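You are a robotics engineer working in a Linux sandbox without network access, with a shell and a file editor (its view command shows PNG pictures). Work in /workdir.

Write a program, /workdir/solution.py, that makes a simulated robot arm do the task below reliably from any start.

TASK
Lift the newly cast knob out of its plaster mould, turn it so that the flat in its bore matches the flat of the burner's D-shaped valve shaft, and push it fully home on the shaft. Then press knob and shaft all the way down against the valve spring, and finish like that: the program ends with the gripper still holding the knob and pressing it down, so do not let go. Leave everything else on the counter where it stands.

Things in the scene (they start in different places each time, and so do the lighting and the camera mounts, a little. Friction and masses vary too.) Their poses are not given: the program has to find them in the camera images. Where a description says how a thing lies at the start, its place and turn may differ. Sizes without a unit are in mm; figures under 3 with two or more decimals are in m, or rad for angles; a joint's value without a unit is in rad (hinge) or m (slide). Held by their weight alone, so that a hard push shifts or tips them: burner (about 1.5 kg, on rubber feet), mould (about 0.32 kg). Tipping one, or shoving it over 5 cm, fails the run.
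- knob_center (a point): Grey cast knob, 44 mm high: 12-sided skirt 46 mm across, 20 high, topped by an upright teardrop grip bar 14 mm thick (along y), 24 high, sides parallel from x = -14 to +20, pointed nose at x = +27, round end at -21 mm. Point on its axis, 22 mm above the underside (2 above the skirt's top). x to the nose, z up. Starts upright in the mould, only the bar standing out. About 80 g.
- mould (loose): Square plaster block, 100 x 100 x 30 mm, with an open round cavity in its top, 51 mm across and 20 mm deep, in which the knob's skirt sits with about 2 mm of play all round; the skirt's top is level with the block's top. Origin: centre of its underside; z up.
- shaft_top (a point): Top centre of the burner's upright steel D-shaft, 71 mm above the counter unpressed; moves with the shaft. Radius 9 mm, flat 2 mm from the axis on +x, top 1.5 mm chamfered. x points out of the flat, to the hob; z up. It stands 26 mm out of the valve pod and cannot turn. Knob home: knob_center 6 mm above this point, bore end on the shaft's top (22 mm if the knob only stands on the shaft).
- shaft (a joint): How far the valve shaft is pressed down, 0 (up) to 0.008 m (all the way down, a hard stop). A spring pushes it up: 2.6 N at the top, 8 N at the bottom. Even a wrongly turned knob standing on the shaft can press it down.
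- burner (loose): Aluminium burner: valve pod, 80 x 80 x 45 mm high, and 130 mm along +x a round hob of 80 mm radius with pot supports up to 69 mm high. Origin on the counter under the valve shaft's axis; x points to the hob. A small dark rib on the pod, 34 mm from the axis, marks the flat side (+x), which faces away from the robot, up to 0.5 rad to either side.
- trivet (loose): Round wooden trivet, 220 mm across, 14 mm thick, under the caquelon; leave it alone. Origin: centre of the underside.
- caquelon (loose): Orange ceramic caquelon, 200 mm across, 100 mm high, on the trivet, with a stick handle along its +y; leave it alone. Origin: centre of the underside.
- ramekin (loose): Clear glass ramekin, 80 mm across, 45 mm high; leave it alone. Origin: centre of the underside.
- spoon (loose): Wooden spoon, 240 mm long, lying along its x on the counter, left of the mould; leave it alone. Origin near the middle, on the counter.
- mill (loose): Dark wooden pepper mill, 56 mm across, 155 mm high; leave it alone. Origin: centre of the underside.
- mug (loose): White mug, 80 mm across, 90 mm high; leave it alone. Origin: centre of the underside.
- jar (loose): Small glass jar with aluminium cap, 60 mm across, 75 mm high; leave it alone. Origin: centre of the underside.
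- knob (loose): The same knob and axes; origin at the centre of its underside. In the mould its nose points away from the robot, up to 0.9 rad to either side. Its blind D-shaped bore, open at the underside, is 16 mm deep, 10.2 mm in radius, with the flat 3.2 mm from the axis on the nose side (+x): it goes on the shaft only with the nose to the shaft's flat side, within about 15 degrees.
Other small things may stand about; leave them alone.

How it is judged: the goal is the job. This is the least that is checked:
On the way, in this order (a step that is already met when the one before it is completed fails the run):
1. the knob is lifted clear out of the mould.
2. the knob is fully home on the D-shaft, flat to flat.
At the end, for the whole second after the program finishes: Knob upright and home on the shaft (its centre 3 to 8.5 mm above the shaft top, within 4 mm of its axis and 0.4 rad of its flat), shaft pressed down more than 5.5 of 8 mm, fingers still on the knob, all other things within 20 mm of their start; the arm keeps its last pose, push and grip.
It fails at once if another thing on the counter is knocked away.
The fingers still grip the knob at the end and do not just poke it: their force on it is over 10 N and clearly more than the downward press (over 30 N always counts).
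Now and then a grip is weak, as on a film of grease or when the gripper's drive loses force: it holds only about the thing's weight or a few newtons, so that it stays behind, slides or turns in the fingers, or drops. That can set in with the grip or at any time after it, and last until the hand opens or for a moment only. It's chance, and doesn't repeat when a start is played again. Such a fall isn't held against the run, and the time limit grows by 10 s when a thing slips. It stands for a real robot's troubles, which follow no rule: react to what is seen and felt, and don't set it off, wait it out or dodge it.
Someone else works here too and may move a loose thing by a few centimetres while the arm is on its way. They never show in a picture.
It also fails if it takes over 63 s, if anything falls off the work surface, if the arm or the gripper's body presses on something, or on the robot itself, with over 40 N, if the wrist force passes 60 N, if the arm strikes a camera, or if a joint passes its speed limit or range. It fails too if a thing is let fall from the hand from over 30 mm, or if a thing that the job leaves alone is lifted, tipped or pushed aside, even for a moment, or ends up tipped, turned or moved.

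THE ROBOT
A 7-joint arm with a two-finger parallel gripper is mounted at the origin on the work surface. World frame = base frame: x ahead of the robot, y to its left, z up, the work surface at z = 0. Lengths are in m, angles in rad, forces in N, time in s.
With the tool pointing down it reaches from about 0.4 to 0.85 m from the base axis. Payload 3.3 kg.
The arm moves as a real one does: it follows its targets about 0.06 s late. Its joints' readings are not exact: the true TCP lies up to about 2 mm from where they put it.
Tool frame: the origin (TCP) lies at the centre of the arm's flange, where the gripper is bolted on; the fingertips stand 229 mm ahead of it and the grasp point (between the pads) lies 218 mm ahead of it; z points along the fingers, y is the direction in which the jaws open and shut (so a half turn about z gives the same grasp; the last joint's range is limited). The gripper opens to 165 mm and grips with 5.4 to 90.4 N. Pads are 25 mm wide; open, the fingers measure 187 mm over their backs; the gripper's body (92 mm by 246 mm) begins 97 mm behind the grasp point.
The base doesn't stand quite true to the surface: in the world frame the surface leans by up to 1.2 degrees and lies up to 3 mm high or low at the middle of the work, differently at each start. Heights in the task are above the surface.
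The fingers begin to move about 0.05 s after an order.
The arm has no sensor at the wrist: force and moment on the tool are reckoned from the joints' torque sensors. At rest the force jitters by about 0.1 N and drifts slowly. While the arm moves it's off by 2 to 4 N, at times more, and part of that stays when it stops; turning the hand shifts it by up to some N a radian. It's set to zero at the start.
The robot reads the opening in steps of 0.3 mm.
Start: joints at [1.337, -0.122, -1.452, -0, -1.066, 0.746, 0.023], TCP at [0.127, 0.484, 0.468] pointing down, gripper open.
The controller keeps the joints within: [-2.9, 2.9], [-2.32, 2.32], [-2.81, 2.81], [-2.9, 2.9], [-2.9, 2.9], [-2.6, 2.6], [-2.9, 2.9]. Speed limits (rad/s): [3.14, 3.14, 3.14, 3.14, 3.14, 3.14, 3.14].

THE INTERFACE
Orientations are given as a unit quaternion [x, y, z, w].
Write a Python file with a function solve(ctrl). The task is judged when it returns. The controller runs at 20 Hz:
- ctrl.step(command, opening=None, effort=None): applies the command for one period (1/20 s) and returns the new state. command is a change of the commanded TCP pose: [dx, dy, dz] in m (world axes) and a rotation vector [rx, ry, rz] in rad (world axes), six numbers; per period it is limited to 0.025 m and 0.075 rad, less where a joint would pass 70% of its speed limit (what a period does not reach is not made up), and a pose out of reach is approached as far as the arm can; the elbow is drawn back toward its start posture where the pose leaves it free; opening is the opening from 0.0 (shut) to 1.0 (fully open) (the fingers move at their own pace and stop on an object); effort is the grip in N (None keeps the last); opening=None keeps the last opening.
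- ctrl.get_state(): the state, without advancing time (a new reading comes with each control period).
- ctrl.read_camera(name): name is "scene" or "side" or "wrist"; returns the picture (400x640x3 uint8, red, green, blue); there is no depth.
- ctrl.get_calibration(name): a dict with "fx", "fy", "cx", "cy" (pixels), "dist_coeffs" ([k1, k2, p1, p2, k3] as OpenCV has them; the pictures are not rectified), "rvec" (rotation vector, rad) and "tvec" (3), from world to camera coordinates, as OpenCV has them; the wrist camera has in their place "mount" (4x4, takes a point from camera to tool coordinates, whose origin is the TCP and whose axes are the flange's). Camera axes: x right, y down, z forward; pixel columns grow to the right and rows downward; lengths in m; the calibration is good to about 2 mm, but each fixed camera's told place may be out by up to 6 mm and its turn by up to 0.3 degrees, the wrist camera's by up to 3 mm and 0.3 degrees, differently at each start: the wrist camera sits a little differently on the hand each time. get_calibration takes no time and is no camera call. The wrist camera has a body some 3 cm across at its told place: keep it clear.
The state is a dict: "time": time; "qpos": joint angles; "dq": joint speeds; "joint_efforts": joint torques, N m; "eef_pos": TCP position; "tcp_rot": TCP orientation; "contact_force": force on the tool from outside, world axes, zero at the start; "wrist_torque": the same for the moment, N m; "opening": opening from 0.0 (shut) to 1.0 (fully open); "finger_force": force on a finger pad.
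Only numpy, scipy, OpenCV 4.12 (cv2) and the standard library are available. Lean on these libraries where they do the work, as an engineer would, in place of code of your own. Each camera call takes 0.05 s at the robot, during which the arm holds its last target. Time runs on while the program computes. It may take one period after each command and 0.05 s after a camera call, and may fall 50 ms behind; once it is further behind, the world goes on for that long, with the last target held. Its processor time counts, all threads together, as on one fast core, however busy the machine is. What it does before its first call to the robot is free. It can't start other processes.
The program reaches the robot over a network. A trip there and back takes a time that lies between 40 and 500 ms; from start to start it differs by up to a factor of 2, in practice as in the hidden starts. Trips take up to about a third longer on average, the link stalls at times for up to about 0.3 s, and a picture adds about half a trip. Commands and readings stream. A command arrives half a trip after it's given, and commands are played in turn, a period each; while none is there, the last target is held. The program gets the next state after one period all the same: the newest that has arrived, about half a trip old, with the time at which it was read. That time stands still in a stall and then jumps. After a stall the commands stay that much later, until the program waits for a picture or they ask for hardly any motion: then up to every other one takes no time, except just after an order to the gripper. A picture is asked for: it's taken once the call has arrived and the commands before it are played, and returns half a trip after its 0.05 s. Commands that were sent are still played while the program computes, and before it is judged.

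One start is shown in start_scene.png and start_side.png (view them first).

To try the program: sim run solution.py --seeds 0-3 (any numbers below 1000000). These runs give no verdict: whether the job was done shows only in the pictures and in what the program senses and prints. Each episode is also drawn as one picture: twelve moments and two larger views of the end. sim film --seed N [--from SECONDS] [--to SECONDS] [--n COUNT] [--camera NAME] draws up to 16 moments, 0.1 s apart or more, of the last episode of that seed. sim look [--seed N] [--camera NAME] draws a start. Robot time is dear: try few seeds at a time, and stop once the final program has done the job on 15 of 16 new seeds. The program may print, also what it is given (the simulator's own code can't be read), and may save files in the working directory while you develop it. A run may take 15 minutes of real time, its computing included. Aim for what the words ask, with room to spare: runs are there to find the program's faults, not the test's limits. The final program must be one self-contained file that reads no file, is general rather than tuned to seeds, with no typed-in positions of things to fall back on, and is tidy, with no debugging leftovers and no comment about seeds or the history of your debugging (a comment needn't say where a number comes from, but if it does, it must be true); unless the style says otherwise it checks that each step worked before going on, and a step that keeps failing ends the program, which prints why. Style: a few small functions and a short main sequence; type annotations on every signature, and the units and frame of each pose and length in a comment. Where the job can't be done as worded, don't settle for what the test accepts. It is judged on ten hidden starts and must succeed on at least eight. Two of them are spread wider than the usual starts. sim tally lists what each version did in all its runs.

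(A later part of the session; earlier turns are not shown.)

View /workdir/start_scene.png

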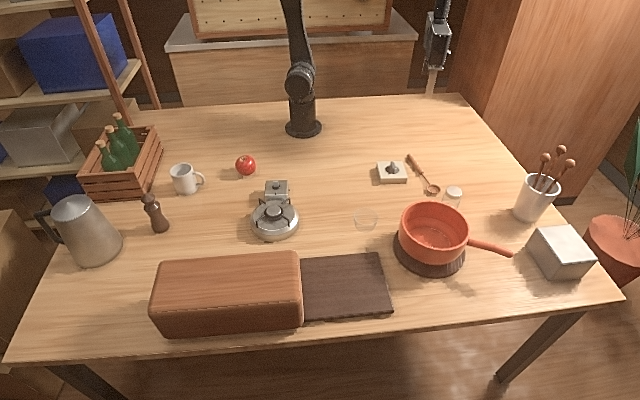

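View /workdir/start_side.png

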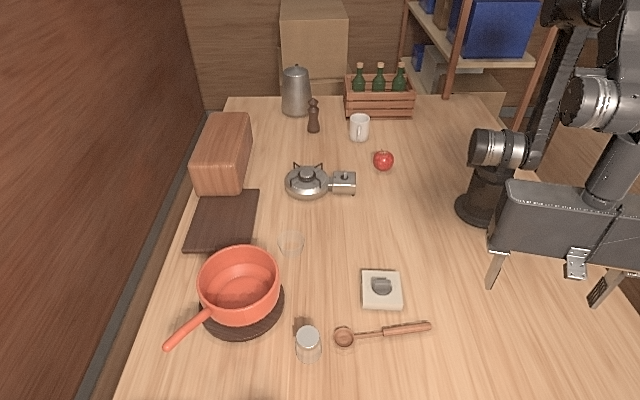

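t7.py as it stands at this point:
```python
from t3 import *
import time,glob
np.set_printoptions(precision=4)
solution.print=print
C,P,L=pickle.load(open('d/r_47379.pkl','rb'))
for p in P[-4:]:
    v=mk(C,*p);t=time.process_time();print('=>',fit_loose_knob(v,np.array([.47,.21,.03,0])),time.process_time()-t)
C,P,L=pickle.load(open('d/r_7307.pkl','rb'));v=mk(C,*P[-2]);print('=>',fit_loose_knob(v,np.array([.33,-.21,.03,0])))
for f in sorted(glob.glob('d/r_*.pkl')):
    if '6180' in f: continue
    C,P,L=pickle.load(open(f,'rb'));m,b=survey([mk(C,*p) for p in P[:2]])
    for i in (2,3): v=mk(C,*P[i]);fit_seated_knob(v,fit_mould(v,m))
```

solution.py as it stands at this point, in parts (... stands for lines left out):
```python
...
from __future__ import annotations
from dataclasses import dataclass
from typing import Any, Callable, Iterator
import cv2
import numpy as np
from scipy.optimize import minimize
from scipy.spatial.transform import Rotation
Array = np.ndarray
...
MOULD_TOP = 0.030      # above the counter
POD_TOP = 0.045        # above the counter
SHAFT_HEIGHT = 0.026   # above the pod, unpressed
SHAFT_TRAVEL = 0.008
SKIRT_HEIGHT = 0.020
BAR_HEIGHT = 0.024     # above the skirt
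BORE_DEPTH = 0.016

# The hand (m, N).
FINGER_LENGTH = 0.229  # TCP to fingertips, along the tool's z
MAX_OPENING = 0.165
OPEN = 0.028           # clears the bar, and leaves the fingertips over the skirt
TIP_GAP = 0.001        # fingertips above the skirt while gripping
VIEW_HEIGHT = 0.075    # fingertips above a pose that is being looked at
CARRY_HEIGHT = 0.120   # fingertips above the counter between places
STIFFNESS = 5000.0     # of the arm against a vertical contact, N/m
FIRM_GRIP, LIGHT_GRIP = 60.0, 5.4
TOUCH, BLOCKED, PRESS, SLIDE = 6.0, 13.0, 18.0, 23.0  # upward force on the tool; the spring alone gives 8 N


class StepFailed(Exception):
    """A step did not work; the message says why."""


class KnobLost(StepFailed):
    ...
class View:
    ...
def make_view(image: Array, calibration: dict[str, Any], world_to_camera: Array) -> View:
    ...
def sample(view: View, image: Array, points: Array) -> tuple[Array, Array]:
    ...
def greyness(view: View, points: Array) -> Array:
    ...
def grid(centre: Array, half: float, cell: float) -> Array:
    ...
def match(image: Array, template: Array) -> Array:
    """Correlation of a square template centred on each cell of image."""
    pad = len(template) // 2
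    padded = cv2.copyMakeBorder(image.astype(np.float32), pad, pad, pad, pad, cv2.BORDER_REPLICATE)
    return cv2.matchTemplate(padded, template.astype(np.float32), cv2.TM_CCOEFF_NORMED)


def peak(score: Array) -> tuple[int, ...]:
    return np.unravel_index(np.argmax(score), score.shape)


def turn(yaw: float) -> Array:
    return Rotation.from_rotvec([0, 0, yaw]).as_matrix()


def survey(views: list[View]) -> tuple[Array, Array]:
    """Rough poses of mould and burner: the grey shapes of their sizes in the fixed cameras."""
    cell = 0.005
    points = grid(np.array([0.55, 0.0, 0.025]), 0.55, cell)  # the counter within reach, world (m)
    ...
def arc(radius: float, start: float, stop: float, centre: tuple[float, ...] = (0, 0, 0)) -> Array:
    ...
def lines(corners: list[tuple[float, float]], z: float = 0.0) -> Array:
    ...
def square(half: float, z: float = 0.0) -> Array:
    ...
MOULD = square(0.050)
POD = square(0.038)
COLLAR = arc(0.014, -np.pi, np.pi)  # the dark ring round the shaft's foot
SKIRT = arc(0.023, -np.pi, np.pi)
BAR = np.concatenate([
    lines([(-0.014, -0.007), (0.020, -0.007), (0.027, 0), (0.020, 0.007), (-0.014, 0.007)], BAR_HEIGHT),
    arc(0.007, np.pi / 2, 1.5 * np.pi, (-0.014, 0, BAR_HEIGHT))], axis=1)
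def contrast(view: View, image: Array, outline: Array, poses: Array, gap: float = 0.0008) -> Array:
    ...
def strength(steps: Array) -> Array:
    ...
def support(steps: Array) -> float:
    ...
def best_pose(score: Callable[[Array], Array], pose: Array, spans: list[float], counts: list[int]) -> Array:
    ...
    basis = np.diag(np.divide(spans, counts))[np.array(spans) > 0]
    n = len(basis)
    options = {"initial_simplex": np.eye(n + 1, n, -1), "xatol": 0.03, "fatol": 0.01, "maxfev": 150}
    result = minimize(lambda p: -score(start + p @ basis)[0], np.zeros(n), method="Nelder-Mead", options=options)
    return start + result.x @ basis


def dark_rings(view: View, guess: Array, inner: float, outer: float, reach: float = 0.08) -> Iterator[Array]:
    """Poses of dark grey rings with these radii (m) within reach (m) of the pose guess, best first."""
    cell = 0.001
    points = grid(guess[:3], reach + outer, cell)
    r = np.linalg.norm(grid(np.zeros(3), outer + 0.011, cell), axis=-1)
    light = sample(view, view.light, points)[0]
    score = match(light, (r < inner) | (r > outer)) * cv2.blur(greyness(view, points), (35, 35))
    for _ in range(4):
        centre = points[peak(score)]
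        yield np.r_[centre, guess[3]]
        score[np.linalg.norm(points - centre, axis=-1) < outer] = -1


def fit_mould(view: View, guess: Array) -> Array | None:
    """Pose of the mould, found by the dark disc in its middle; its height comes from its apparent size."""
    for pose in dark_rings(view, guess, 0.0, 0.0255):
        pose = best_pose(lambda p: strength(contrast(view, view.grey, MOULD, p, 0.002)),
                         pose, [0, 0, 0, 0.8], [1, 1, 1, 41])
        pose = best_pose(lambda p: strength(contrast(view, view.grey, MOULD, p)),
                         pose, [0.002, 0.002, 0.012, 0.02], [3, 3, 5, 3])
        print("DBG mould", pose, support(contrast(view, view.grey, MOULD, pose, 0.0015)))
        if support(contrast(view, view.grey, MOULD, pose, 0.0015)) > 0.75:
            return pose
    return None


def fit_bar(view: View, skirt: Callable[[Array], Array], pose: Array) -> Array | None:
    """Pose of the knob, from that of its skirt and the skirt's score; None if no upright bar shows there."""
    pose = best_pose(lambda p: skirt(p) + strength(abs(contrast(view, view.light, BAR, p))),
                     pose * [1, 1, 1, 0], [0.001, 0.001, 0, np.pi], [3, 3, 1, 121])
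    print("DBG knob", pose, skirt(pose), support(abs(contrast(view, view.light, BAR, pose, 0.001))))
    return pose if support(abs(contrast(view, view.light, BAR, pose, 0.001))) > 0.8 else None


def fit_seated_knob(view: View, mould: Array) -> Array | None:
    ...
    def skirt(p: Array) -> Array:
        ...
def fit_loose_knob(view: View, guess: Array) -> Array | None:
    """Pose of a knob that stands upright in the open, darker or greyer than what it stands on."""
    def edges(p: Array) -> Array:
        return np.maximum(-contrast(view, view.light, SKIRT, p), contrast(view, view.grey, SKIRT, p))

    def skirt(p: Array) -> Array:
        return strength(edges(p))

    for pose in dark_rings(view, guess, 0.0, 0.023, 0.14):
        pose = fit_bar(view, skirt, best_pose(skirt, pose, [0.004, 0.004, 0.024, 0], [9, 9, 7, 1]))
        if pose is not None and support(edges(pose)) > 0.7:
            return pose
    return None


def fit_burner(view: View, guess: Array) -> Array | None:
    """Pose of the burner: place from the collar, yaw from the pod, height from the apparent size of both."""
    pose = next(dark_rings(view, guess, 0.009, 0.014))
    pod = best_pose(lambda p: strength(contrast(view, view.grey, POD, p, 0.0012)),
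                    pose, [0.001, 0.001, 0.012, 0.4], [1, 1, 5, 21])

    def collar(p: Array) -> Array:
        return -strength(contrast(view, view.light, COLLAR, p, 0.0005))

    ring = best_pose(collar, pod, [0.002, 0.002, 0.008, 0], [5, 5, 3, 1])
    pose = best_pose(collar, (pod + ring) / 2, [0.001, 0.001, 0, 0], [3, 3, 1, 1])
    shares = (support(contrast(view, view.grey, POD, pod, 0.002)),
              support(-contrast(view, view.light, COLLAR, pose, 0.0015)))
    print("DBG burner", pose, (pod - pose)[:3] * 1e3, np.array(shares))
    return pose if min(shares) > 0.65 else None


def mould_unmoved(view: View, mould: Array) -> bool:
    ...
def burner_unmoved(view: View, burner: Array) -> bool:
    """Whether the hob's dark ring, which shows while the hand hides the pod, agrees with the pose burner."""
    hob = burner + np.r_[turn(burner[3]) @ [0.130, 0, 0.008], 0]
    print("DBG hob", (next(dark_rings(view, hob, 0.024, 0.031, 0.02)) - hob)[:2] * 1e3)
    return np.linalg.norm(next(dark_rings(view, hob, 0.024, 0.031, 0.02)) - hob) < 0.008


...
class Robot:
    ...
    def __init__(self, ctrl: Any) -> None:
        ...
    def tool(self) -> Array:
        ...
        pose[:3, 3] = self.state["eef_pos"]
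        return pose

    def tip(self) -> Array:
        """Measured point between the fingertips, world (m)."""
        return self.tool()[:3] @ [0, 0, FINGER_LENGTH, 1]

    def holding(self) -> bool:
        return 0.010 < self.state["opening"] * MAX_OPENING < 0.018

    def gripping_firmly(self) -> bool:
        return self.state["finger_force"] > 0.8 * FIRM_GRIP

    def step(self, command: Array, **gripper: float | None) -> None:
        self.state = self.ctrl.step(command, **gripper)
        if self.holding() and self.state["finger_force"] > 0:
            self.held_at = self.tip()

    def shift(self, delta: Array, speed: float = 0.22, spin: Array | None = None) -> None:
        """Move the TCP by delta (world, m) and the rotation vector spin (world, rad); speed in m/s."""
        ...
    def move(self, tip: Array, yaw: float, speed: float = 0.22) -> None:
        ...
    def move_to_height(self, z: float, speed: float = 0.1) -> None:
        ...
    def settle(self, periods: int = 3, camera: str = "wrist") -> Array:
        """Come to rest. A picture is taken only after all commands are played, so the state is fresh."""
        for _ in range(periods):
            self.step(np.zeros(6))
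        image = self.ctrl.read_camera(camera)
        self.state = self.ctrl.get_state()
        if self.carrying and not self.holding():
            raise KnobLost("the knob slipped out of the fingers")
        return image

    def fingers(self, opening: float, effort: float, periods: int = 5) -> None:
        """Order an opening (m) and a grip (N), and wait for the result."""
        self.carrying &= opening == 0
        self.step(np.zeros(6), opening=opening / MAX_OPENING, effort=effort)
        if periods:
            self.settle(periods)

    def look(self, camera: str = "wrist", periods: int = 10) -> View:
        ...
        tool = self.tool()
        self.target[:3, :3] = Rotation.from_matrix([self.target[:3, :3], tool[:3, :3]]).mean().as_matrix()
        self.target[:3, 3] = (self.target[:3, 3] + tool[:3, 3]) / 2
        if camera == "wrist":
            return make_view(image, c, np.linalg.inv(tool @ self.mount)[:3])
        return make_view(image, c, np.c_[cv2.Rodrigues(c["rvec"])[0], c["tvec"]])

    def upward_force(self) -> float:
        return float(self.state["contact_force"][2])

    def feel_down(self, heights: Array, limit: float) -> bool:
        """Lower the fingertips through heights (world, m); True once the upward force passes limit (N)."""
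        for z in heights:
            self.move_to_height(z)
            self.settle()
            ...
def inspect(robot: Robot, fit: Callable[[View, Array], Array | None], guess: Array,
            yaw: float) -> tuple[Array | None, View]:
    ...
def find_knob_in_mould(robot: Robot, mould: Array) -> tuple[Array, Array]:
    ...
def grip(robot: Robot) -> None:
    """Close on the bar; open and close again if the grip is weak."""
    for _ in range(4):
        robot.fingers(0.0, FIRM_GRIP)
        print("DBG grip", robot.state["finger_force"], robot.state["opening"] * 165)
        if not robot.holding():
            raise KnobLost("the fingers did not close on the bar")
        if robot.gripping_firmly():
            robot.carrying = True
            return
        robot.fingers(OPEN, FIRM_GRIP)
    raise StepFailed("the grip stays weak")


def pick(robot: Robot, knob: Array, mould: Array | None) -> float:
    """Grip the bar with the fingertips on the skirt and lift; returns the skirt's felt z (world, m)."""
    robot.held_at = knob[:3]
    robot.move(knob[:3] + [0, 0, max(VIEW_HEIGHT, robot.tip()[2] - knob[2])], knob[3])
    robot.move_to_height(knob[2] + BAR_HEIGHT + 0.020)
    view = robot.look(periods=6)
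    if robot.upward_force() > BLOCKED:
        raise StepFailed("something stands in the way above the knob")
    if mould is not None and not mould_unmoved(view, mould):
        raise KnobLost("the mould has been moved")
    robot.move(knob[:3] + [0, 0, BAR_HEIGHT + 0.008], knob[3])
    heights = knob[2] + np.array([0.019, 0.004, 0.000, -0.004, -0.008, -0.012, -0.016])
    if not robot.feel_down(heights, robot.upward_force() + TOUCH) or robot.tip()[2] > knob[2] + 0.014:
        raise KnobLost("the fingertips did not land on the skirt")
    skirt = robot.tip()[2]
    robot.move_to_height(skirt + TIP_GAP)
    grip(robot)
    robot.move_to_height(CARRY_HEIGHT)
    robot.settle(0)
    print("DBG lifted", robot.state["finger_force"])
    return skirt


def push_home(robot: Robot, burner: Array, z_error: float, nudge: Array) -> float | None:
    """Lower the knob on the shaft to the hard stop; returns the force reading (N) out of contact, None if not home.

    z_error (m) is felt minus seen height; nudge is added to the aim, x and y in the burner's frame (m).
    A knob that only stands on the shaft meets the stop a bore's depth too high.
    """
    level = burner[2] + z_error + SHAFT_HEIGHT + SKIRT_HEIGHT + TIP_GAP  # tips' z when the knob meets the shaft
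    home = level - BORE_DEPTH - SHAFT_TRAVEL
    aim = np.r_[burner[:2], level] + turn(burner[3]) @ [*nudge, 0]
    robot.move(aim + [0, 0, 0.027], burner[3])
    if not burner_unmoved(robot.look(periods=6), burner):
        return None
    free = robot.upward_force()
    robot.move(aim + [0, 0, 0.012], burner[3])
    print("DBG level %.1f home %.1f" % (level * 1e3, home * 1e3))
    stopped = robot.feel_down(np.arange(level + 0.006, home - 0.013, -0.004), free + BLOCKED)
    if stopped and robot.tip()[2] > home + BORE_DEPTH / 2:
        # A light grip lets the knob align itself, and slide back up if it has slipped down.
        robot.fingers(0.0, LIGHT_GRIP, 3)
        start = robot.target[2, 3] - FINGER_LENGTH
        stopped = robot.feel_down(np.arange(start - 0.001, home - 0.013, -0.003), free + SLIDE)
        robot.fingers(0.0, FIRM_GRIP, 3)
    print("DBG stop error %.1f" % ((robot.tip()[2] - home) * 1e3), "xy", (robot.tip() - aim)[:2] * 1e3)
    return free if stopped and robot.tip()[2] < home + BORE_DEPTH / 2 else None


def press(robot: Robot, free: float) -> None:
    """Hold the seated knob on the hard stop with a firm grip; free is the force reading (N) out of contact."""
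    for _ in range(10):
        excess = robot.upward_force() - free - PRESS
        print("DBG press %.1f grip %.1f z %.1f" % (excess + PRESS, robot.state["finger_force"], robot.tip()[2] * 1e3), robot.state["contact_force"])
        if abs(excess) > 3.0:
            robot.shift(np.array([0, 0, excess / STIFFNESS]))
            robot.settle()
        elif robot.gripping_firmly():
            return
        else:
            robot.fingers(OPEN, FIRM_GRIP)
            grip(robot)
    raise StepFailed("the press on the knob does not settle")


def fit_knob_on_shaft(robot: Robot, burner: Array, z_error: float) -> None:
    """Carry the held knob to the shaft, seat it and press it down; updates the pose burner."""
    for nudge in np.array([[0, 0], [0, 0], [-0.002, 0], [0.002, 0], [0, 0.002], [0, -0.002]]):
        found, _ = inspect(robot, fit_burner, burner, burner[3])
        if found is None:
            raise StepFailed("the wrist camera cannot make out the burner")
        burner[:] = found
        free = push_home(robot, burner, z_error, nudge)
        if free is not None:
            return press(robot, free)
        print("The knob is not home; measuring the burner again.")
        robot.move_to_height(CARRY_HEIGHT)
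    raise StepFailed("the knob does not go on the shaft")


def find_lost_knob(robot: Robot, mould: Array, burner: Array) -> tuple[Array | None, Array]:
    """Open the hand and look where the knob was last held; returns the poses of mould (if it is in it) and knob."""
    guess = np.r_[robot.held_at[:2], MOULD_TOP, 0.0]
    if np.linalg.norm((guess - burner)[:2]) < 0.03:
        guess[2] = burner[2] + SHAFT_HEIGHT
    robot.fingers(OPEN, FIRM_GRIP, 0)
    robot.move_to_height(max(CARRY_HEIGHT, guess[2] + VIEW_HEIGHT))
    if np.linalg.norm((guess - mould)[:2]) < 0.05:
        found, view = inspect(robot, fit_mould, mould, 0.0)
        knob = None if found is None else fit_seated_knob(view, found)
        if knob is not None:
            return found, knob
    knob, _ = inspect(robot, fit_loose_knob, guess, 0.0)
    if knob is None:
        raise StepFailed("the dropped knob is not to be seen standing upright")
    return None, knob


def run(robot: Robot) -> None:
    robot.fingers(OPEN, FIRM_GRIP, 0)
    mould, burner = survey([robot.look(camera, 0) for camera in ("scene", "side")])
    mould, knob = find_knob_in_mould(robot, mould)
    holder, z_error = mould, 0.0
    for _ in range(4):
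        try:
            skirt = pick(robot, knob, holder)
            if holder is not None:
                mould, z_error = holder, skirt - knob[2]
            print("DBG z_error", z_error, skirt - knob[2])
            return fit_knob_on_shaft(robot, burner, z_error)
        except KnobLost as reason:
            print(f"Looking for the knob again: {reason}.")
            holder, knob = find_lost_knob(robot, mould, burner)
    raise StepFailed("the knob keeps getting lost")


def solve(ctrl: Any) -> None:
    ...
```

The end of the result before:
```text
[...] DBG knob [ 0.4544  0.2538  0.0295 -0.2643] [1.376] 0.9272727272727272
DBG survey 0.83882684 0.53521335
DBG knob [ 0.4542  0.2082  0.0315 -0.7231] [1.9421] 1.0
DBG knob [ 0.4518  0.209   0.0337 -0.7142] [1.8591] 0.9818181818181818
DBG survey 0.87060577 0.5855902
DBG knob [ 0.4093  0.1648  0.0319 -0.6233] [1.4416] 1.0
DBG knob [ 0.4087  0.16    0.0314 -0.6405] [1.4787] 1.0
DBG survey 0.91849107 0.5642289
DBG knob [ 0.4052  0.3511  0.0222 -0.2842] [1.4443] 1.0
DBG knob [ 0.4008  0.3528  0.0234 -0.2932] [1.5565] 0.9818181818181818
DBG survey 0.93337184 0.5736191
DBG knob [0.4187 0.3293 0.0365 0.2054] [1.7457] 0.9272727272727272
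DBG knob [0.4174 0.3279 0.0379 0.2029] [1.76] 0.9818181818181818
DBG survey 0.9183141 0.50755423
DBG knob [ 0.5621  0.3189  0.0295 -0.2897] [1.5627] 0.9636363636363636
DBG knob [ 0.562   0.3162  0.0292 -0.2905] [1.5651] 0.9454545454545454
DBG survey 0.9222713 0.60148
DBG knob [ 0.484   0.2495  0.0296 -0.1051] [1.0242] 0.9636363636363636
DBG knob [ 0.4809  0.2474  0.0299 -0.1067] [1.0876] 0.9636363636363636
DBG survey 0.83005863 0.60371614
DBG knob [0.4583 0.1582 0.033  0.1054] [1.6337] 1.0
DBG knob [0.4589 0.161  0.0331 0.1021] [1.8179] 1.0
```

```bash
cd /workdir; python3 - <<'E'
s=open('solution.py').read()
def rep(a,b):
    global s
    assert s.count(a)==1,a
    s=s.replace(a,b)
rep('''def dark_rings(view: View, guess: Array, inner: float, outer: float, reach: float = 0.08) -> Iterator[Array]:
    """Poses of dark grey rings with these radii (m) within reach (m) of the pose guess, best first."""''','''def dark_rings(view: View, image: Array, guess: Array, inner: float, outer: float,
               reach: float = 0.08) -> Iterator[Array]:
    """Poses of grey rings of these radii (m), dark in image, within reach (m) of the pose guess; best first."""''')
rep('''    light = sample(view, view.light, points)[0]
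    score = match(light, (r < inner) | (r > outer)) * cv2.blur(greyness(view, points), (35, 35))
    for _ in range(4):''','''    score = match(sample(view, image, points)[0], (r < inner) | (r > outer))
    score *= cv2.blur(greyness(view, points), (35, 35))
    for _ in range(3):''')
s=s.replace("dark_rings(view, guess,","dark_rings(view, view.light, guess,").replace("dark_rings(view, hob,","dark_rings(view, view.light, hob,")
rep('''    for pose in dark_rings(view, view.light, guess, 0.0, 0.023, 0.14):
        pose = fit_bar(view, skirt, best_pose(skirt, pose, [0.004, 0.004, 0.024, 0], [9, 9, 7, 1]))
        if pose is not None and support(edges(pose)) > 0.7:
            return pose
''','''    for image in (view.light - view.grey, view.light):  # on wood, on something grey
        for pose in dark_rings(view, image, guess, 0.0, 0.023, 0.14):
            pose = fit_bar(view, skirt, best_pose(skirt, pose, [0.004, 0.004, 0.024, 0], [9, 9, 7, 1]))
            if pose is not None and support(edges(pose)) > 0.7:
                return pose
''')
rep('''    heights = knob[2] + np.array([0.019, 0.004, 0.000, -0.004, -0.008, -0.012, -0.016])
''','''    doubt = 0.014 if mould is None else 0.004  # of the seen height (m)
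    heights = knob[2] + np.r_[BAR_HEIGHT - 0.005, np.arange(doubt, -doubt - 0.009, -0.004)]
''')
open('solution.py','w').write(s)
E
python3 t7.py | head -14
sed -i 's/\[4,9,18,32,45,60\]\[.*%6\]/{47379:32,7307:60,24798:48,19448:26,38051:40,28432:95}[int(abs(self.calibration["scene"]["tvec"][0])*1e6)]/' drop.py;  cat solution.py drop.py rec.py > dev.py
```

```text
DBG knob [ 0.4562  0.143   0.0222 -0.1025] [1.6749] 0.7636363636363637
DBG knob [ 0.4792  0.2431  0.0519 -0.7853] [2.0941] 0.5818181818181818
DBG knob [ 0.502   0.2876  0.0202 -2.2207] [1.0256] 0.2
DBG knob [ 0.478   0.2415  0.0609 -0.6352] [2.3878] 0.6
DBG knob [ 0.4456  0.1303  0.0466 -2.8292] [1.0271] 0.36363636363636365
DBG knob [0.5017 0.2499 0.0559 1.6138] [0.4109] 0.40476190476190477
=> None 0.30175416999999993
DBG knob [ 0.4558  0.1431  0.022  -0.083 ] [1.7788] 0.7454545454545455
DBG knob [ 0.4774  0.2427  0.06   -0.7353] [2.3877] 0.5454545454545454
DBG knob [ 0.5017  0.2887  0.0201 -2.0407] [1.0005] 0.21818181818181817
DBG knob [ 0.4774  0.2427  0.0601 -0.7323] [2.3865] 0.5454545454545454
DBG knob [ 0.4438  0.1323  0.0567 -2.7651] [1.0168] 0.43636363636363634
DBG knob [ 0.511   0.2507  0.0297 -0.8425] [0.8418] 0.34545454545454546
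=> None 0.30916193999999986
```

```bash
cd /workdir; python3 - <<'E'
s=open('solution.py').read()
def rep(a,b):
    global s
    assert s.count(a)==1,a
    s=s.replace(a,b)
def between(a,b,new):
    global s
    i=s.index(a);j=s.index(b) if b else len(s)
    s=s[:i]+new+s[j:]
between("def fit_bar(","def fit_burner(",'''def fit_bar(view: View, skirt: Callable[[Array], Array], pose: Array) -> tuple[Array, float]:
    """Pose of the knob, from its skirt's pose and score, and the share of the bar's outline that shows."""
    def edges(p: Array) -> Array:
        return abs(contrast(view, view.light, BAR, p))

    pose = best_pose(lambda p: skirt(p) + strength(edges(p)),
                     pose * [1, 1, 1, 0], [0.001, 0.001, 0, np.pi], [3, 3, 1, 121])
    print("DBG knob", pose, skirt(pose), support(abs(contrast(view, view.light, BAR, pose, 0.001))))
    return pose, support(abs(contrast(view, view.light, BAR, pose, 0.001)))


def fit_seated_knob(view: View, mould: Array) -> Array | None:
    """Pose of the knob in the mould, where its skirt is lighter than the gap round it."""
    def skirt(p: Array) -> Array:
        return strength(contrast(view, view.light, SKIRT, p))

    pose, bar = fit_bar(view, skirt, best_pose(skirt, mould, [0.002, 0.002, 0, 0], [5, 5, 1, 1]))
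    return pose if bar > 0.75 else None


def fit_loose_knob(view: View, guess: Array, mould: Array) -> Array | None:
    """Pose of a knob standing upright outside the mould's cavity, darker or greyer than what it stands on."""
    def edges(p: Array) -> Array:
        return np.maximum(-contrast(view, view.light, SKIRT, p), contrast(view, view.grey, SKIRT, p))

    def skirt(p: Array) -> Array:
        return strength(edges(p))

    best, best_share = None, 0.5
    for image in (view.light - view.grey, view.light):  # on wood, on something grey
        for pose in dark_rings(view, image, guess, 0.0, 0.023, 0.14):
            if np.linalg.norm((pose - mould)[:2]) > 0.015:
                pose, bar = fit_bar(view, skirt, best_pose(skirt, pose, [0.004, 0.004, 0.024, 0], [9, 9, 7, 1]))
                share = bar * support(edges(pose))
                print("DBG   share", share)
                if share > best_share:
                    best, best_share = pose, share
    return best


''')
rep("inspect(robot, fit_loose_knob, guess, 0.0)","inspect(robot, lambda view, near: fit_loose_knob(view, near, mould), guess, 0.0)")
rep('''        if knob is not None:
            return found, knob
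''','''        if knob is not None:
            return found, knob
        mould = mould if found is None else found
''')
open('solution.py','w').write(s)
E
cat solution.py drop.py rec.py > dev.py; sim run dev.py --seeds 7-12 > o.txt; grep -v -e feel -e press -e survey o.txt | sed -n '/^seed/p;/DROP [0-9]/,/pkl/p'
```

```text
seed 7: ran (48.85 s, 0.66 s of it while the program computed)
    DROP 15.4917 [0.3647 0.0345 0.1214]
    Looking for the knob again: the knob slipped out of the fingers.
    DBG knob [ 0.3357 -0.1294  0.0218 -1.5386] [1.8291] 0.9090909090909091
    DBG   share 0.8207070707070707
    DBG knob [ 0.3364 -0.1504  0.0151 -1.4995] [0.9632] 0.6
    DBG   share 0.3
    DBG knob [ 0.3394 -0.1144  0.074  -1.7364] [0.9337] 0.34545454545454546
    DBG   share 0.11515151515151514
    DBG knob [ 0.3357 -0.1294  0.0218 -1.5386] [1.8291] 0.9090909090909091
    DBG   share 0.8207070707070707
    DBG knob [ 0.3364 -0.1504  0.0151 -1.4995] [0.9632] 0.6
    DBG   share 0.3
    DBG knob [ 0.3403 -0.1235  0.0693  1.5855] [1.399] 0.4727272727272727
    DBG   share 0.3282828282828283
    DBG knob [ 0.3355 -0.1304  0.0166 -1.5284] [1.8953] 0.9636363636363636
    DBG   share 0.9234848484848485
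    DBG knob [ 0.3327 -0.1529  0.023   0.6713] [0.9695] 0.36363636363636365
    DBG   share 0.20202020202020204
    DBG knob [ 0.3338 -0.1155  0.0467 -0.9606] [0.5615] 0.34545454545454546
    DBG   share 0.07676767676767676
    DBG knob [ 0.3355 -0.1304  0.0166 -1.5284] [1.8953] 0.9636363636363636
    DBG   share 0.9234848484848485
    DBG knob [ 0.3379 -0.1546 -0.004   1.5697] [0.9501] 0.43636363636363634
    DBG   share 0.1939393939393939
    DBG knob [ 0.3339 -0.1152  0.0308 -0.7935] [0.5676] 0.36363636363636365
    DBG   share 0.06060606060606061
    DBG grip 62.48262024450696 13.797930283224401
    DBG lifted 62.46837998747537
    DBG z_error -0.0004625979359162563 0.0014513726563956733
    DBG burner [ 0.4773 -0.1421  0.0459 -0.2754] [ 0.3987  0.8561 -0.2318] [0.9934 1.    ]
    DBG hob [0. 0.]
    DBG level 92.5 home 68.5
    DBG stop error -2.6 xy [ 0.1482 -0.1996]
    Done: the knob is home and held down on the valve's hard stop.
    END 46.0 [-8.1348  2.2582 18.1873] 63.9 [ 0.4772 -0.1423  0.295 ]
    d/r_24798.pkl
seed 8: ran (25.82 s, 0.41 s of it while the program computed)
    DROP 15.2917 [0.4581 0.1736 0.1206]
    Looking for the knob again: the knob slipped out of the fingers.
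    DBG mould [ 0.4578  0.1731  0.0309 -0.1126] 1.0
    DBG knob [0.4663 0.1614 0.0309 1.2207] [0.2343] 0.4
    DBG knob [ 0.3683  0.0042  0.0224 -2.1134] [1.4105] 0.34545454545454546
    DBG   share 0.2782828282828283
    DBG knob [ 0.4935  0.2038  0.012  -2.4283] [1.1313] 0.24528301886792453
    DBG   share 0.11923480083857442
    DBG knob [ 0.3683  0.0042  0.0224 -2.1134] [1.4105] 0.34545454545454546
    DBG   share 0.2782828282828283
    DBG knob [ 0.3611 -0.0119  0.0133  2.5212] [0.9528] 0.2909090909090909
    DBG   share 0.14545454545454545
    DBG knob [ 0.3677  0.01    0.0501 -2.9743] [1.5904] 0.45454545454545453
    DBG   share 0.41666666666666663
    DBG knob [ 0.5035  0.2075 -0.0265 -2.3881] [1.2123] 0.3090909090909091
    DBG   share 0.1845959595959596
    DBG knob [ 0.3677  0.0097  0.0495 -2.9638] [1.5822] 0.4727272727272727
    DBG   share 0.42676767676767674
    DBG knob [ 0.4723  0.1869  0.0949 -2.4591] [1.2678] 0.38181818181818183
    DBG   share 0.20681818181818182
    Stopped: the dropped knob is not to be seen standing upright.
    END 23.0 [-2.3879  5.4638  0.2159] 0.0 [0.3387 0.1579 0.4591]
    d/r_19448.pkl
seed 9: ran (43.35 s, 0.44 s of it while the program computed)
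    DROP 14.1167 [0.4796 0.2383 0.1215]
    Looking for the knob again: the knob slipped out of the fingers.
    DBG knob [ 0.4526  0.1445  0.0224 -0.2196] [1.6583] 0.8545454545454545
    DBG   share 0.7714646464646464
    DBG knob [ 0.5006  0.2891  0.022  -2.0291] [1.0103] 0.23636363636363636
    DBG   share 0.0952020202020202
    DBG knob [ 0.4413  0.1324  0.0547 -2.9457] [1.1241] 0.36363636363636365
    DBG   share 0.18181818181818182
    DBG knob [ 0.5101  0.2554  0.0189 -1.5907] [0.4449] 0.24489795918367346
    DBG   share 0.0693107431651906
    DBG knob [ 0.4523  0.1438  0.02   -0.2084] [1.7641] 0.9090909090909091
    DBG   share 0.8459595959595959
    DBG knob [0.4391 0.2735 0.014  0.6018] [1.0756] 0.36363636363636365
    DBG   share 0.18181818181818182
    DBG knob [0.443  0.1308 0.043  3.0569] [0.9124] 0.43636363636363634
    DBG   share 0.16969696969696968
    DBG knob [0.5108 0.2476 0.0214 1.9618] [0.3962] 0.4444444444444444
    DBG   share 0.1382716049382716
    DBG grip 62.56344437309963 13.797930283224401
    DBG lifted 61.93269083774453
    DBG z_error -0.0009373220819728113 -0.00010263048810241551
    DBG burner [ 0.4307 -0.1325  0.0475  0.2842] [ 0.0599 -0.0697  0.8121] [0.9764 1.    ]
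    DBG burner [ 0.4309 -0.1327  0.0473  0.2736] [-0.3588  0.0381  0.4891] [0.9803 1.    ]
    DBG hob [1. 1.]
    DBG level 93.4 home 69.4
    DBG stop error -0.1 xy [1.3665 0.2236]
    Done: the knob is home and held down on the valve's hard stop.
    END 40.6 [-3.4998 -2.4906 14.6107] 63.1 [ 0.4318 -0.1323  0.2982]
    d/r_47379.pkl
seed 10: ran (43.95 s, 0.6 s of it while the program computed)
    DROP 16.625 [ 0.3308 -0.2108  0.1202]
    DBG burner [ 0.4339 -0.2528  0.0449 -0.3565] [ 0.1029  0.6488 -1.5037] [0.9868 1.    ]
    Looking for the knob again: the knob slipped out of the fingers.
    DBG knob [ 0.3608 -0.2278  0.0204 -0.3797] [1.861] 0.8181818181818182
    DBG   share 0.75
    DBG knob [ 0.2909 -0.0467  0.0458  1.5594] [0.3465] 0.3090909090909091
    DBG   share 0.0
    DBG knob [ 0.3399 -0.2225  0.0621 -0.2678] [0.8499] 0.4
    DBG   share 0.11111111111111112
    DBG knob [ 0.3608 -0.2278  0.0204 -0.3797] [1.861] 0.8181818181818182
    DBG   share 0.75
    DBG knob [ 0.3579 -0.2587  0.005   0.8283] [0.8769] 0.3090909090909091
    DBG   share 0.12878787878787878
    DBG knob [ 0.37   -0.2371 -0.0384  2.3271] [0.9906] 0.34545454545454546
    DBG   share 0.1871212121212121
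    DBG knob [ 0.3619 -0.2287  0.022  -0.3749] [1.915] 0.8363636363636363
    DBG   share 0.813131313131313
    DBG knob [ 0.4185 -0.2702  0.0056  1.5655] [1.0002] 0.25
    DBG   share 0.15384615384615385
    DBG knob [ 0.4256 -0.2455  0.0143 -1.3123] [0.5269] 0.2727272727272727
    DBG   share 0.10643015521064302
    DBG knob [ 0.3619 -0.2287  0.022  -0.377 ] [1.9154] 0.8545454545454545
    DBG   share 0.8308080808080808
    DBG knob [ 0.3587 -0.2586  0.0059  0.7488] [0.9382] 0.34545454545454546
    DBG   share 0.13914141414141415
    DBG knob [ 0.379  -0.2379  0.0319 -1.3101] [0.7421] 0.38181818181818183
    DBG   share 0.10606060606060606
    DBG grip 63.07564380595977 13.797930283224401
    DBG lifted 62.6386558882723
    DBG z_error 0.001117477715509782 0.0009209733367229536
    DBG burner [ 0.4336 -0.2531  0.0446 -0.3564] [ 0.2117  0.6964 -1.4191] [0.9934 1.    ]
    DBG hob [2. 1.]
    DBG level 92.7 home 68.7
    DBG stop error 0.2 xy [ 1.0701 -0.2205]
    Done: the knob is home and held down on the valve's hard stop.
    END 41.2 [ 0.4149  0.3304 15.2078] 63.6 [ 0.4342 -0.2531  0.2978]
    d/r_7307.pkl
seed 11: ran (42.13 s, 0.42 s of it while the program computed)
    DROP 13.7667 [0.3927 0.2965 0.121 ]
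    Looking for the knob again: the knob slipped out of the fingers.
    DBG knob [ 0.3323  0.1295  0.0227 -0.8294] [1.7549] 0.6545454545454545
    DBG   share 0.6090909090909091
    DBG knob [ 0.3666  0.3479 -0.0084  0.4911] [1.0722] 0.21818181818181817
    DBG   share 0.09999999999999999
    DBG knob [ 0.3323  0.1295  0.0227 -0.8294] [1.7549] 0.6545454545454545
    DBG   share 0.6090909090909091
    DBG knob [0.3272 0.1134 0.029  2.1135] [0.9587] 0.5272727272727272
    DBG   share 0.227020202020202
    DBG knob [ 0.3314  0.1263  0.0163 -0.7937] [1.7208] 0.9454545454545454
    DBG   share 0.9060606060606061
    DBG knob [0.3289 0.11   0.0104 2.474 ] [0.8036] 0.509090909090909
    DBG   share 0.19797979797979795
    DBG knob [ 0.3362  0.1424  0.0534 -2.8217] [0.9413] 0.38181818181818183
    DBG   share 0.1537878787878788
    DBG knob [ 0.3314  0.1263  0.0163 -0.7937] [1.7208] 0.9454545454545454
    DBG   share 0.9060606060606061
    DBG knob [0.3181 0.0994 0.0281 2.3323] [1.139] 0.41818181818181815
    DBG   share 0.21489898989898987
    DBG knob [ 0.3105  0.1234  0.0567 -0.6015] [0.6361] 0.34545454545454546
    DBG   share 0.07676767676767676
    DBG grip 64.9542535706803 13.797930283224401
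    DBG lifted 64.24538689392449
    DBG z_error 0.0011205252802601942 -0.0014152872812624173
    DBG burner [ 0.3963 -0.1851  0.0403 -0.4783] [ 0.3651  0.4294 -0.2059] [0.9868 1.    ]
    DBG hob [1. 1.]
    DBG level 88.4 home 64.4
    DBG stop error 0.2 xy [-0.0153 -0.1105]
    Done: the knob is home and held down on the valve's hard stop.
    END 39.4 [-1.9299  1.958  15.8635] 65.0 [ 0.3963 -0.1852  0.2937]
    d/r_38051.pkl
seed 12: ran (30.32 s)
    DROP 21.6667 [0.4684 0.0273 0.0897]
    DBG stop error 6.2 xy [ 0.0432 -0.1895]
    Done: the knob is home and held down on the valve's hard stop.
    END 27.5 [-0.9058  4.1113 19.4107] 60.0 [0.4683 0.0274 0.3027]
    d/r_28432.pkl
seed 7 drawn, picture: /workdir/pics/film_25_7.png
seed 8 drawn, picture: /workdir/pics/film_25_8.png
seed 9 drawn, picture: /workdir/pics/film_25_9.png
seed 10 drawn, picture: /workdir/pics/film_25_10.png
seed 11 drawn, picture: /workdir/pics/film_25_11.png
seed 12 drawn, picture: /workdir/pics/film_25_12.png
```

```bash
cd /workdir; python3 -c "
import pickle,cv2,numpy as np
C,P,L=pickle.load(open(f'd/r_19448.pkl','rb'))
cv2.imwrite('m1.png',np.hstack([P[i][1][:,:,::-1] for i in (-2,-1)]))
"; sed -n '/^seed 12/,$p' o.txt | tail -28
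```

View /workdir/m1.png

View /workdir/pics/film_25_8.png

```text
    DBG lifted 65.63117543177896
    DBG z_error -0.0020600325553167508 -0.0020600325553167508
    DBG burner [ 0.4682  0.0275  0.0464 -0.3265] [-0.0764 -0.0923  1.8037] [0.9803 1.    ]
    DBG hob [2. 0.]
    DBG level 91.3 home 67.3
    DBG  feel 20.0 s cmd 97.3 at 97.8 [-0.3  2.5 -0.4] lim 13.2 grip 10.5 13.8
    DBG  feel 20.8 s cmd 93.3 at 93.3 [-0.8  4.1 -1.5] lim 13.2 grip 10.5 13.8
    DBG  feel 21.6 s cmd 89.3 at 89.7 [-0.6  1.9 -0.1] lim 13.2 grip 10.5 13.8
    DROP 21.6667 [0.4684 0.0273 0.0897]
    DBG  feel 22.4 s cmd 85.3 at 85.4 [-1.9  2.4  0.2] lim 13.2 grip 0.0 16.6
    DBG  feel 23.3 s cmd 81.3 at 82.0 [-1.9  0.3  3.5] lim 13.2 grip 60.0 13.5
    DBG  feel 24.1 s cmd 77.3 at 77.5 [0.7 3.  2.5] lim 13.2 grip 60.0 13.8
    DBG  feel 25.0 s cmd 73.3 at 74.0 [0.  3.4 9.6] lim 13.2 grip 60.0 13.8
    DBG  feel 25.8 s cmd 69.3 at 73.5 [-3.   3.4 26.7] lim 13.2 grip 60.0 13.8
    DBG stop error 6.2 xy [ 0.0432 -0.1895]
    DBG press 26.4 grip 60.0 z 73.5 [-3.0269  3.4261 26.6525]
    DBG press 26.2 grip 60.0 z 73.5 [-3.1024  3.2812 26.3776]
    DBG press 19.0 grip 60.0 z 73.7 [-1.0402  4.298  19.2011]
    Done: the knob is home and held down on the valve's hard stop.
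    END 27.5 [-0.9058  4.1113 19.4107] 60.0 [0.4683 0.0274 0.3027]
    d/r_28432.pkl
seed 7 drawn, picture: /workdir/pics/film_25_7.png
seed 8 drawn, picture: /workdir/pics/film_25_8.png
seed 9 drawn, picture: /workdir/pics/film_25_9.png
seed 10 drawn, picture: /workdir/pics/film_25_10.png
seed 11 drawn, picture: /workdir/pics/film_25_11.png
seed 12 drawn, picture: /workdir/pics/film_25_12.png
6 run
```

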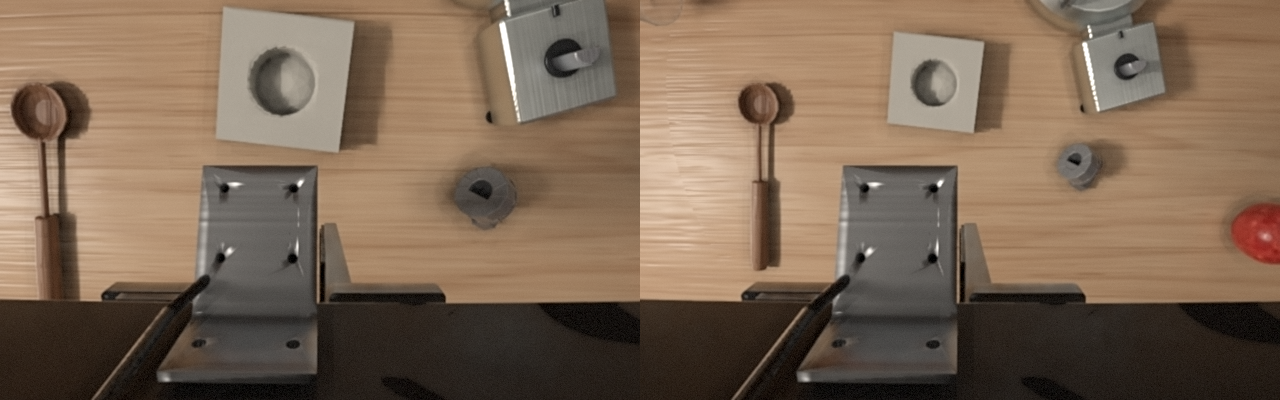

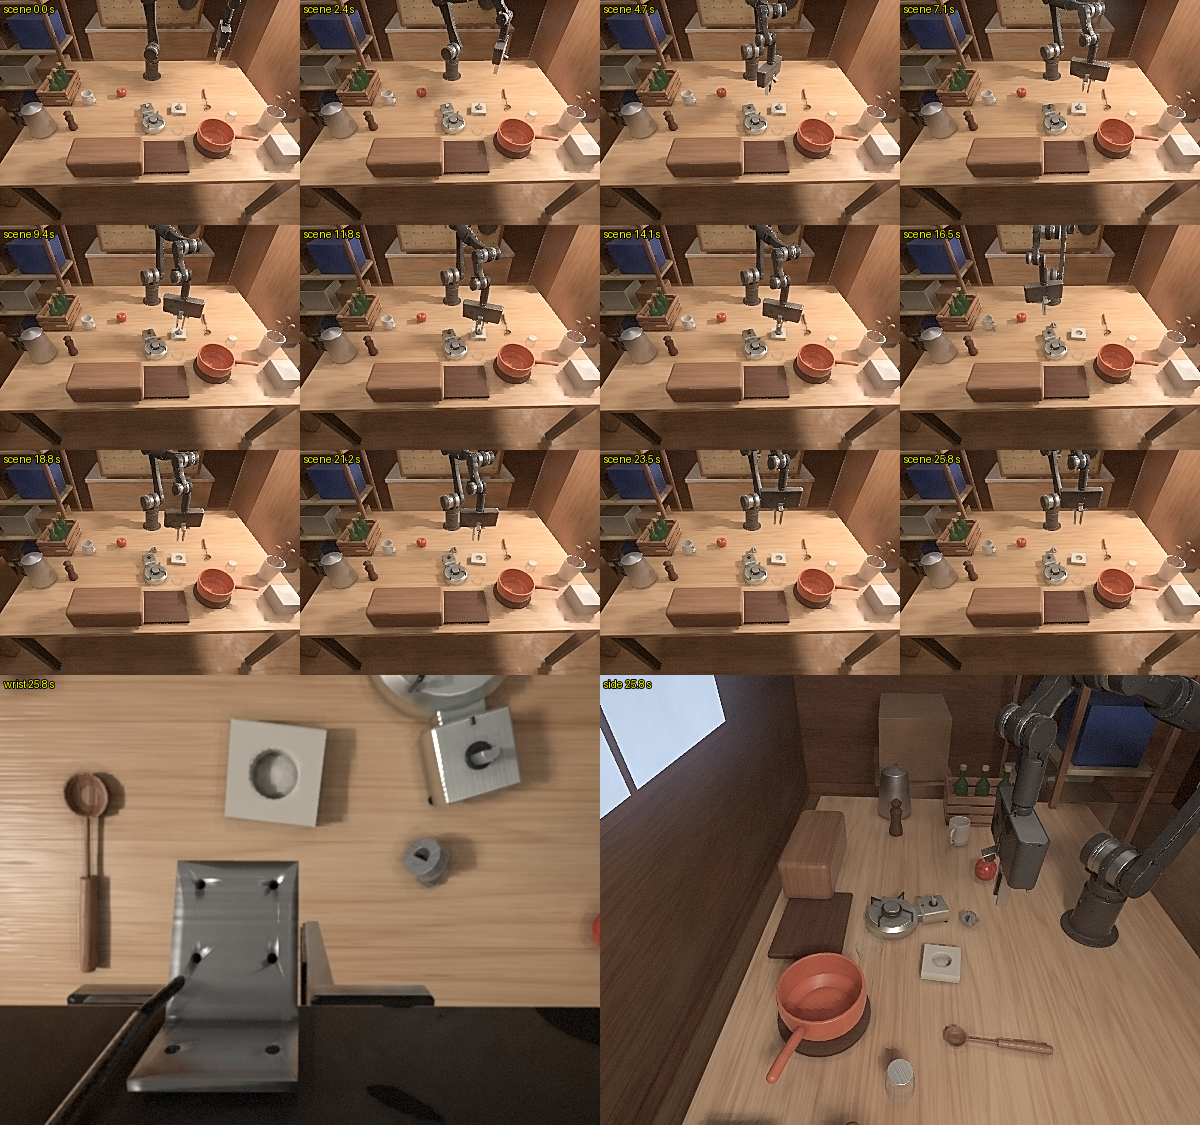

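```bash
cd /workdir; python3 - <<'E'
s=open('solution.py').read()
def rep(a,b):
    global s
    assert s.count(a)==1,a
    s=s.replace(a,b)
s=''.join(l for l in s.splitlines(True) if 'DBG' not in l)
rep("VIEW_HEIGHT = 0.075","VIEW_HEIGHT = 0.080");rep("CARRY_HEIGHT = 0.120","CARRY_HEIGHT = 0.125")
rep("0.0, 0.023, 0.14)","0.0, 0.023, 0.2)")
rep("if stopped and robot.tip()[2] > home + BORE_DEPTH / 2:","if stopped and robot.tip()[2] > home + BORE_DEPTH / 4:")
rep('''        if not robot.holding():
            raise KnobLost("the fingers did not close on the bar")
        if robot.gripping_firmly():
            robot.carrying = True
            return
        robot.fingers(OPEN, FIRM_GRIP)
    raise StepFailed("the grip stays weak")''','''        if robot.holding() and robot.gripping_firmly():
            robot.carrying = True
            return
        print(f"No firm grip ({robot.state['finger_force']:.0f} N); opening the hand.")
        robot.fingers(OPEN, FIRM_GRIP)
    raise KnobLost("the fingers get no firm grip on the bar")''')
rep('''    for _ in range(4):
        robot.fingers(0.0, FIRM_GRIP)''','''    for _ in range(3):
        robot.fingers(0.0, FIRM_GRIP)''')
rep('''    return free if stopped and robot.tip()[2] < home + BORE_DEPTH / 2 else None''','''    above = robot.tip()[2] - home
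    print(f"{'Hard stop' if stopped else 'No stop'} at {above * 1000:+.1f} mm from where a seated knob meets it.")
    return free if stopped and above < BORE_DEPTH / 2 else None''')
rep('''        elif robot.gripping_firmly():
            return
        else:
''','''        elif robot.gripping_firmly():
            print(f"Pressing with {PRESS + excess:.0f} N, gripping with {robot.state['finger_force']:.0f} N.")
            return
        else:
            print("The grip has weakened; renewing it.")
''')
rep('''FIRM_GRIP, LIGHT_GRIP = 60.0, 5.4
TOUCH, BLOCKED, PRESS, SLIDE = 6.0, 13.0, 18.0, 23.0  # upward force on the tool; the spring alone gives 8 N
''','''FIRM_GRIP = 60.0
LIGHT_GRIP = 5.4

# Upward forces on the tool (N).
TOUCH = 6.0            # the fingertips have landed
BLOCKED = 13.0         # more than the valve's spring gives
PRESS = 18.0           # held at the end
SLIDE = 23.0           # more than a light grip holds
''')
rep('''def peak(score: Array) -> tuple[int, ...]:
''','''def peak(score: Array) -> tuple[int, ...]:
    """Index of the highest score."""
''')
rep('''def turn(yaw: float) -> Array:
''','''def turn(yaw: float) -> Array:
    """3x3 rotation by yaw (rad) about z."""
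''')
rep('''    def holding(self) -> bool:
''','''    def holding(self) -> bool:
        """Whether the fingers stand about the bar's thickness apart."""
''')
rep('''    def step(self, command: Array, **gripper: float | None) -> None:
''','''    def step(self, command: Array, **gripper: float) -> None:
        """One control period; command is a shift (m) and a rotation vector (rad) in world axes."""
''')
rep('''    def upward_force(self) -> float:
''','''    def upward_force(self) -> float:
        """Force on the tool along the world's z (N)."""
''')
rep('''"""Come to rest. A picture is taken only after all commands are played, so the state is fresh."""''','''"""Come to rest and check the load. A picture waits for all commands, so the state after it is fresh."""''')
rep('''"""Order an opening (m) and a grip (N), and wait for the result."""''','''"""Order an opening (m) and a grip (N), and wait for the result unless periods is 0."""''')
rep('''def run(robot: Robot) -> None:
''','''def run(robot: Robot) -> None:
    """The whole job. holder is the mould's pose while the knob sits in it; z_error is felt minus seen height (m)."""
''')
rep("def fit_knob_on_shaft(","def mount_knob(");rep("return fit_knob_on_shaft(","return mount_knob(")
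s=s.replace("fit_seated_knob","fit_moulded_knob")
rep('''    doubt = 0.014''','''    doubt = 0.014''')
rep('''    hob = burner + np.r_[turn(burner[3]) @ [0.130, 0, 0.008], 0]''','''    hob = burner + np.r_[turn(burner[3]) @ [0.130, 0, 0.008], 0]  # pose of the ring, 24 to 31 mm in radius''')
open('solution.py','w').write(s)
E
cat > fault.py <<'E'


_step=Robot.step;_survey=survey;_push=push_home;S={}
def step(self,command,**g):
    S.setdefault('id',int(abs(self.calibration['scene']['tvec'][0])*1e6))
    if S['id']==24798 and 'push' in S:
        S['n']=S.get('n',0)+1
        if S['n']==24: g=dict(opening=.12,effort=60);print('DROP',self.state['time'],self.tip())
        if S['n']==30: g=dict(opening=0.)
    _step(self,command,**g)
Robot.step=step
def survey(v):
    m,b=_survey(v)
    if S['id']==19448: m[:2]+=[.025,.04];b[:2]+=[.05,0]
    return m,b
def push_home(r,b,z,n):
    first='push' not in S;S['push']=1
    if first and S['id']==47379: n=n+[.003,.006]
    if first and S['id']==7307: b=b+[.014,0,0,0]
    return _push(r,b,z,n)
_pick=pick
def pick(r,k,m):
    if S['id']==7307 and 'pick' not in S: S['pick']=1;k=k+[.015,0,0,0];m=m+[.015,0,0,0]
    return _pick(r,k,m)
E
cat solution.py fault.py rec.py > dev.py; sim run dev.py --seeds 7-10
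```

```text
seed 7: ran (46.78 s, 0.35 s of it while the program computed)
  peaks (forces smoothed over 0.04 s; joint_speed as a share of its limit): {'wrist_N': 21.67, 'joint_speed': 0.57}
  printed:
    DROP 18.225 [ 0.477  -0.1424  0.1197]
    Looking for the knob again: the knob slipped out of the fingers.
    Hard stop at -1.7 mm from where a seated knob meets it.
    Pressing with 19 N, gripping with 63 N.
    Done: the knob is home and held down on the valve's hard stop.
    END 44.0 [ 0.3627 -1.6793 18.8051] 62.8 [ 0.4778 -0.1426  0.2949]
    d/r_24798.pkl
seed 8: ran (31.52 s)
  peaks (forces smoothed over 0.04 s; joint_speed as a share of its limit): {'wrist_N': 20.76, 'joint_speed': 0.62}; upsets: ['burner was moved 16 mm at 4.8 s']
  printed:
    Hard stop at -0.4 mm from where a seated knob meets it.
    Pressing with 17 N, gripping with 63 N.
    Done: the knob is home and held down on the valve's hard stop.
    END 28.7 [ 0.9891  6.7756 14.5597] 63.0 [ 0.4745 -0.0358  0.2967]
    d/r_19448.pkl
seed 9: ran (39.43 s)
  peaks (forces smoothed over 0.04 s; joint_speed as a share of its limit): {'wrist_N': 23.21, 'joint_speed': 0.49}; upsets: ['burner was moved 22 mm at 16.2 s']
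  printed:
    No firm grip (3 N); opening the hand.
    Hard stop at +16.5 mm from where a seated knob meets it.
    The knob is not home; measuring the burner again.
    Hard stop at +1.1 mm from where a seated knob meets it.
    Pressing with 21 N, gripping with 66 N.
    Done: the knob is home and held down on the valve's hard stop.
    END 36.7 [-4.9564 -1.6179 16.0313] 66.3 [ 0.4314 -0.1322  0.2982]
    d/r_47379.pkl
seed 10: ran (36.28 s, 0.05 s of it while the program computed)
  peaks (forces smoothed over 0.04 s; joint_speed as a share of its limit): {'wrist_N': 29.04, 'joint_speed': 0.54}
  printed:
    Looking for the knob again: the mould has been moved.
    The knob is not home; measuring the burner again.
    Hard stop at -0.9 mm from where a seated knob meets it.
    Pressing with 20 N, gripping with 62 N.
    Done: the knob is home and held down on the valve's hard stop.
    END 33.5 [ 0.316   1.9766 20.4621] 61.8 [ 0.4338 -0.2531  0.2978]
    d/r_7307.pkl
seed 7 drawn, picture: /workdir/pics/film_29_7.png
seed 8 drawn, picture: /workdir/pics/film_29_8.png
seed 9 drawn, picture: /workdir/pics/film_29_9.png
seed 10 drawn, picture: /workdir/pics/film_29_10.png
4 run
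```

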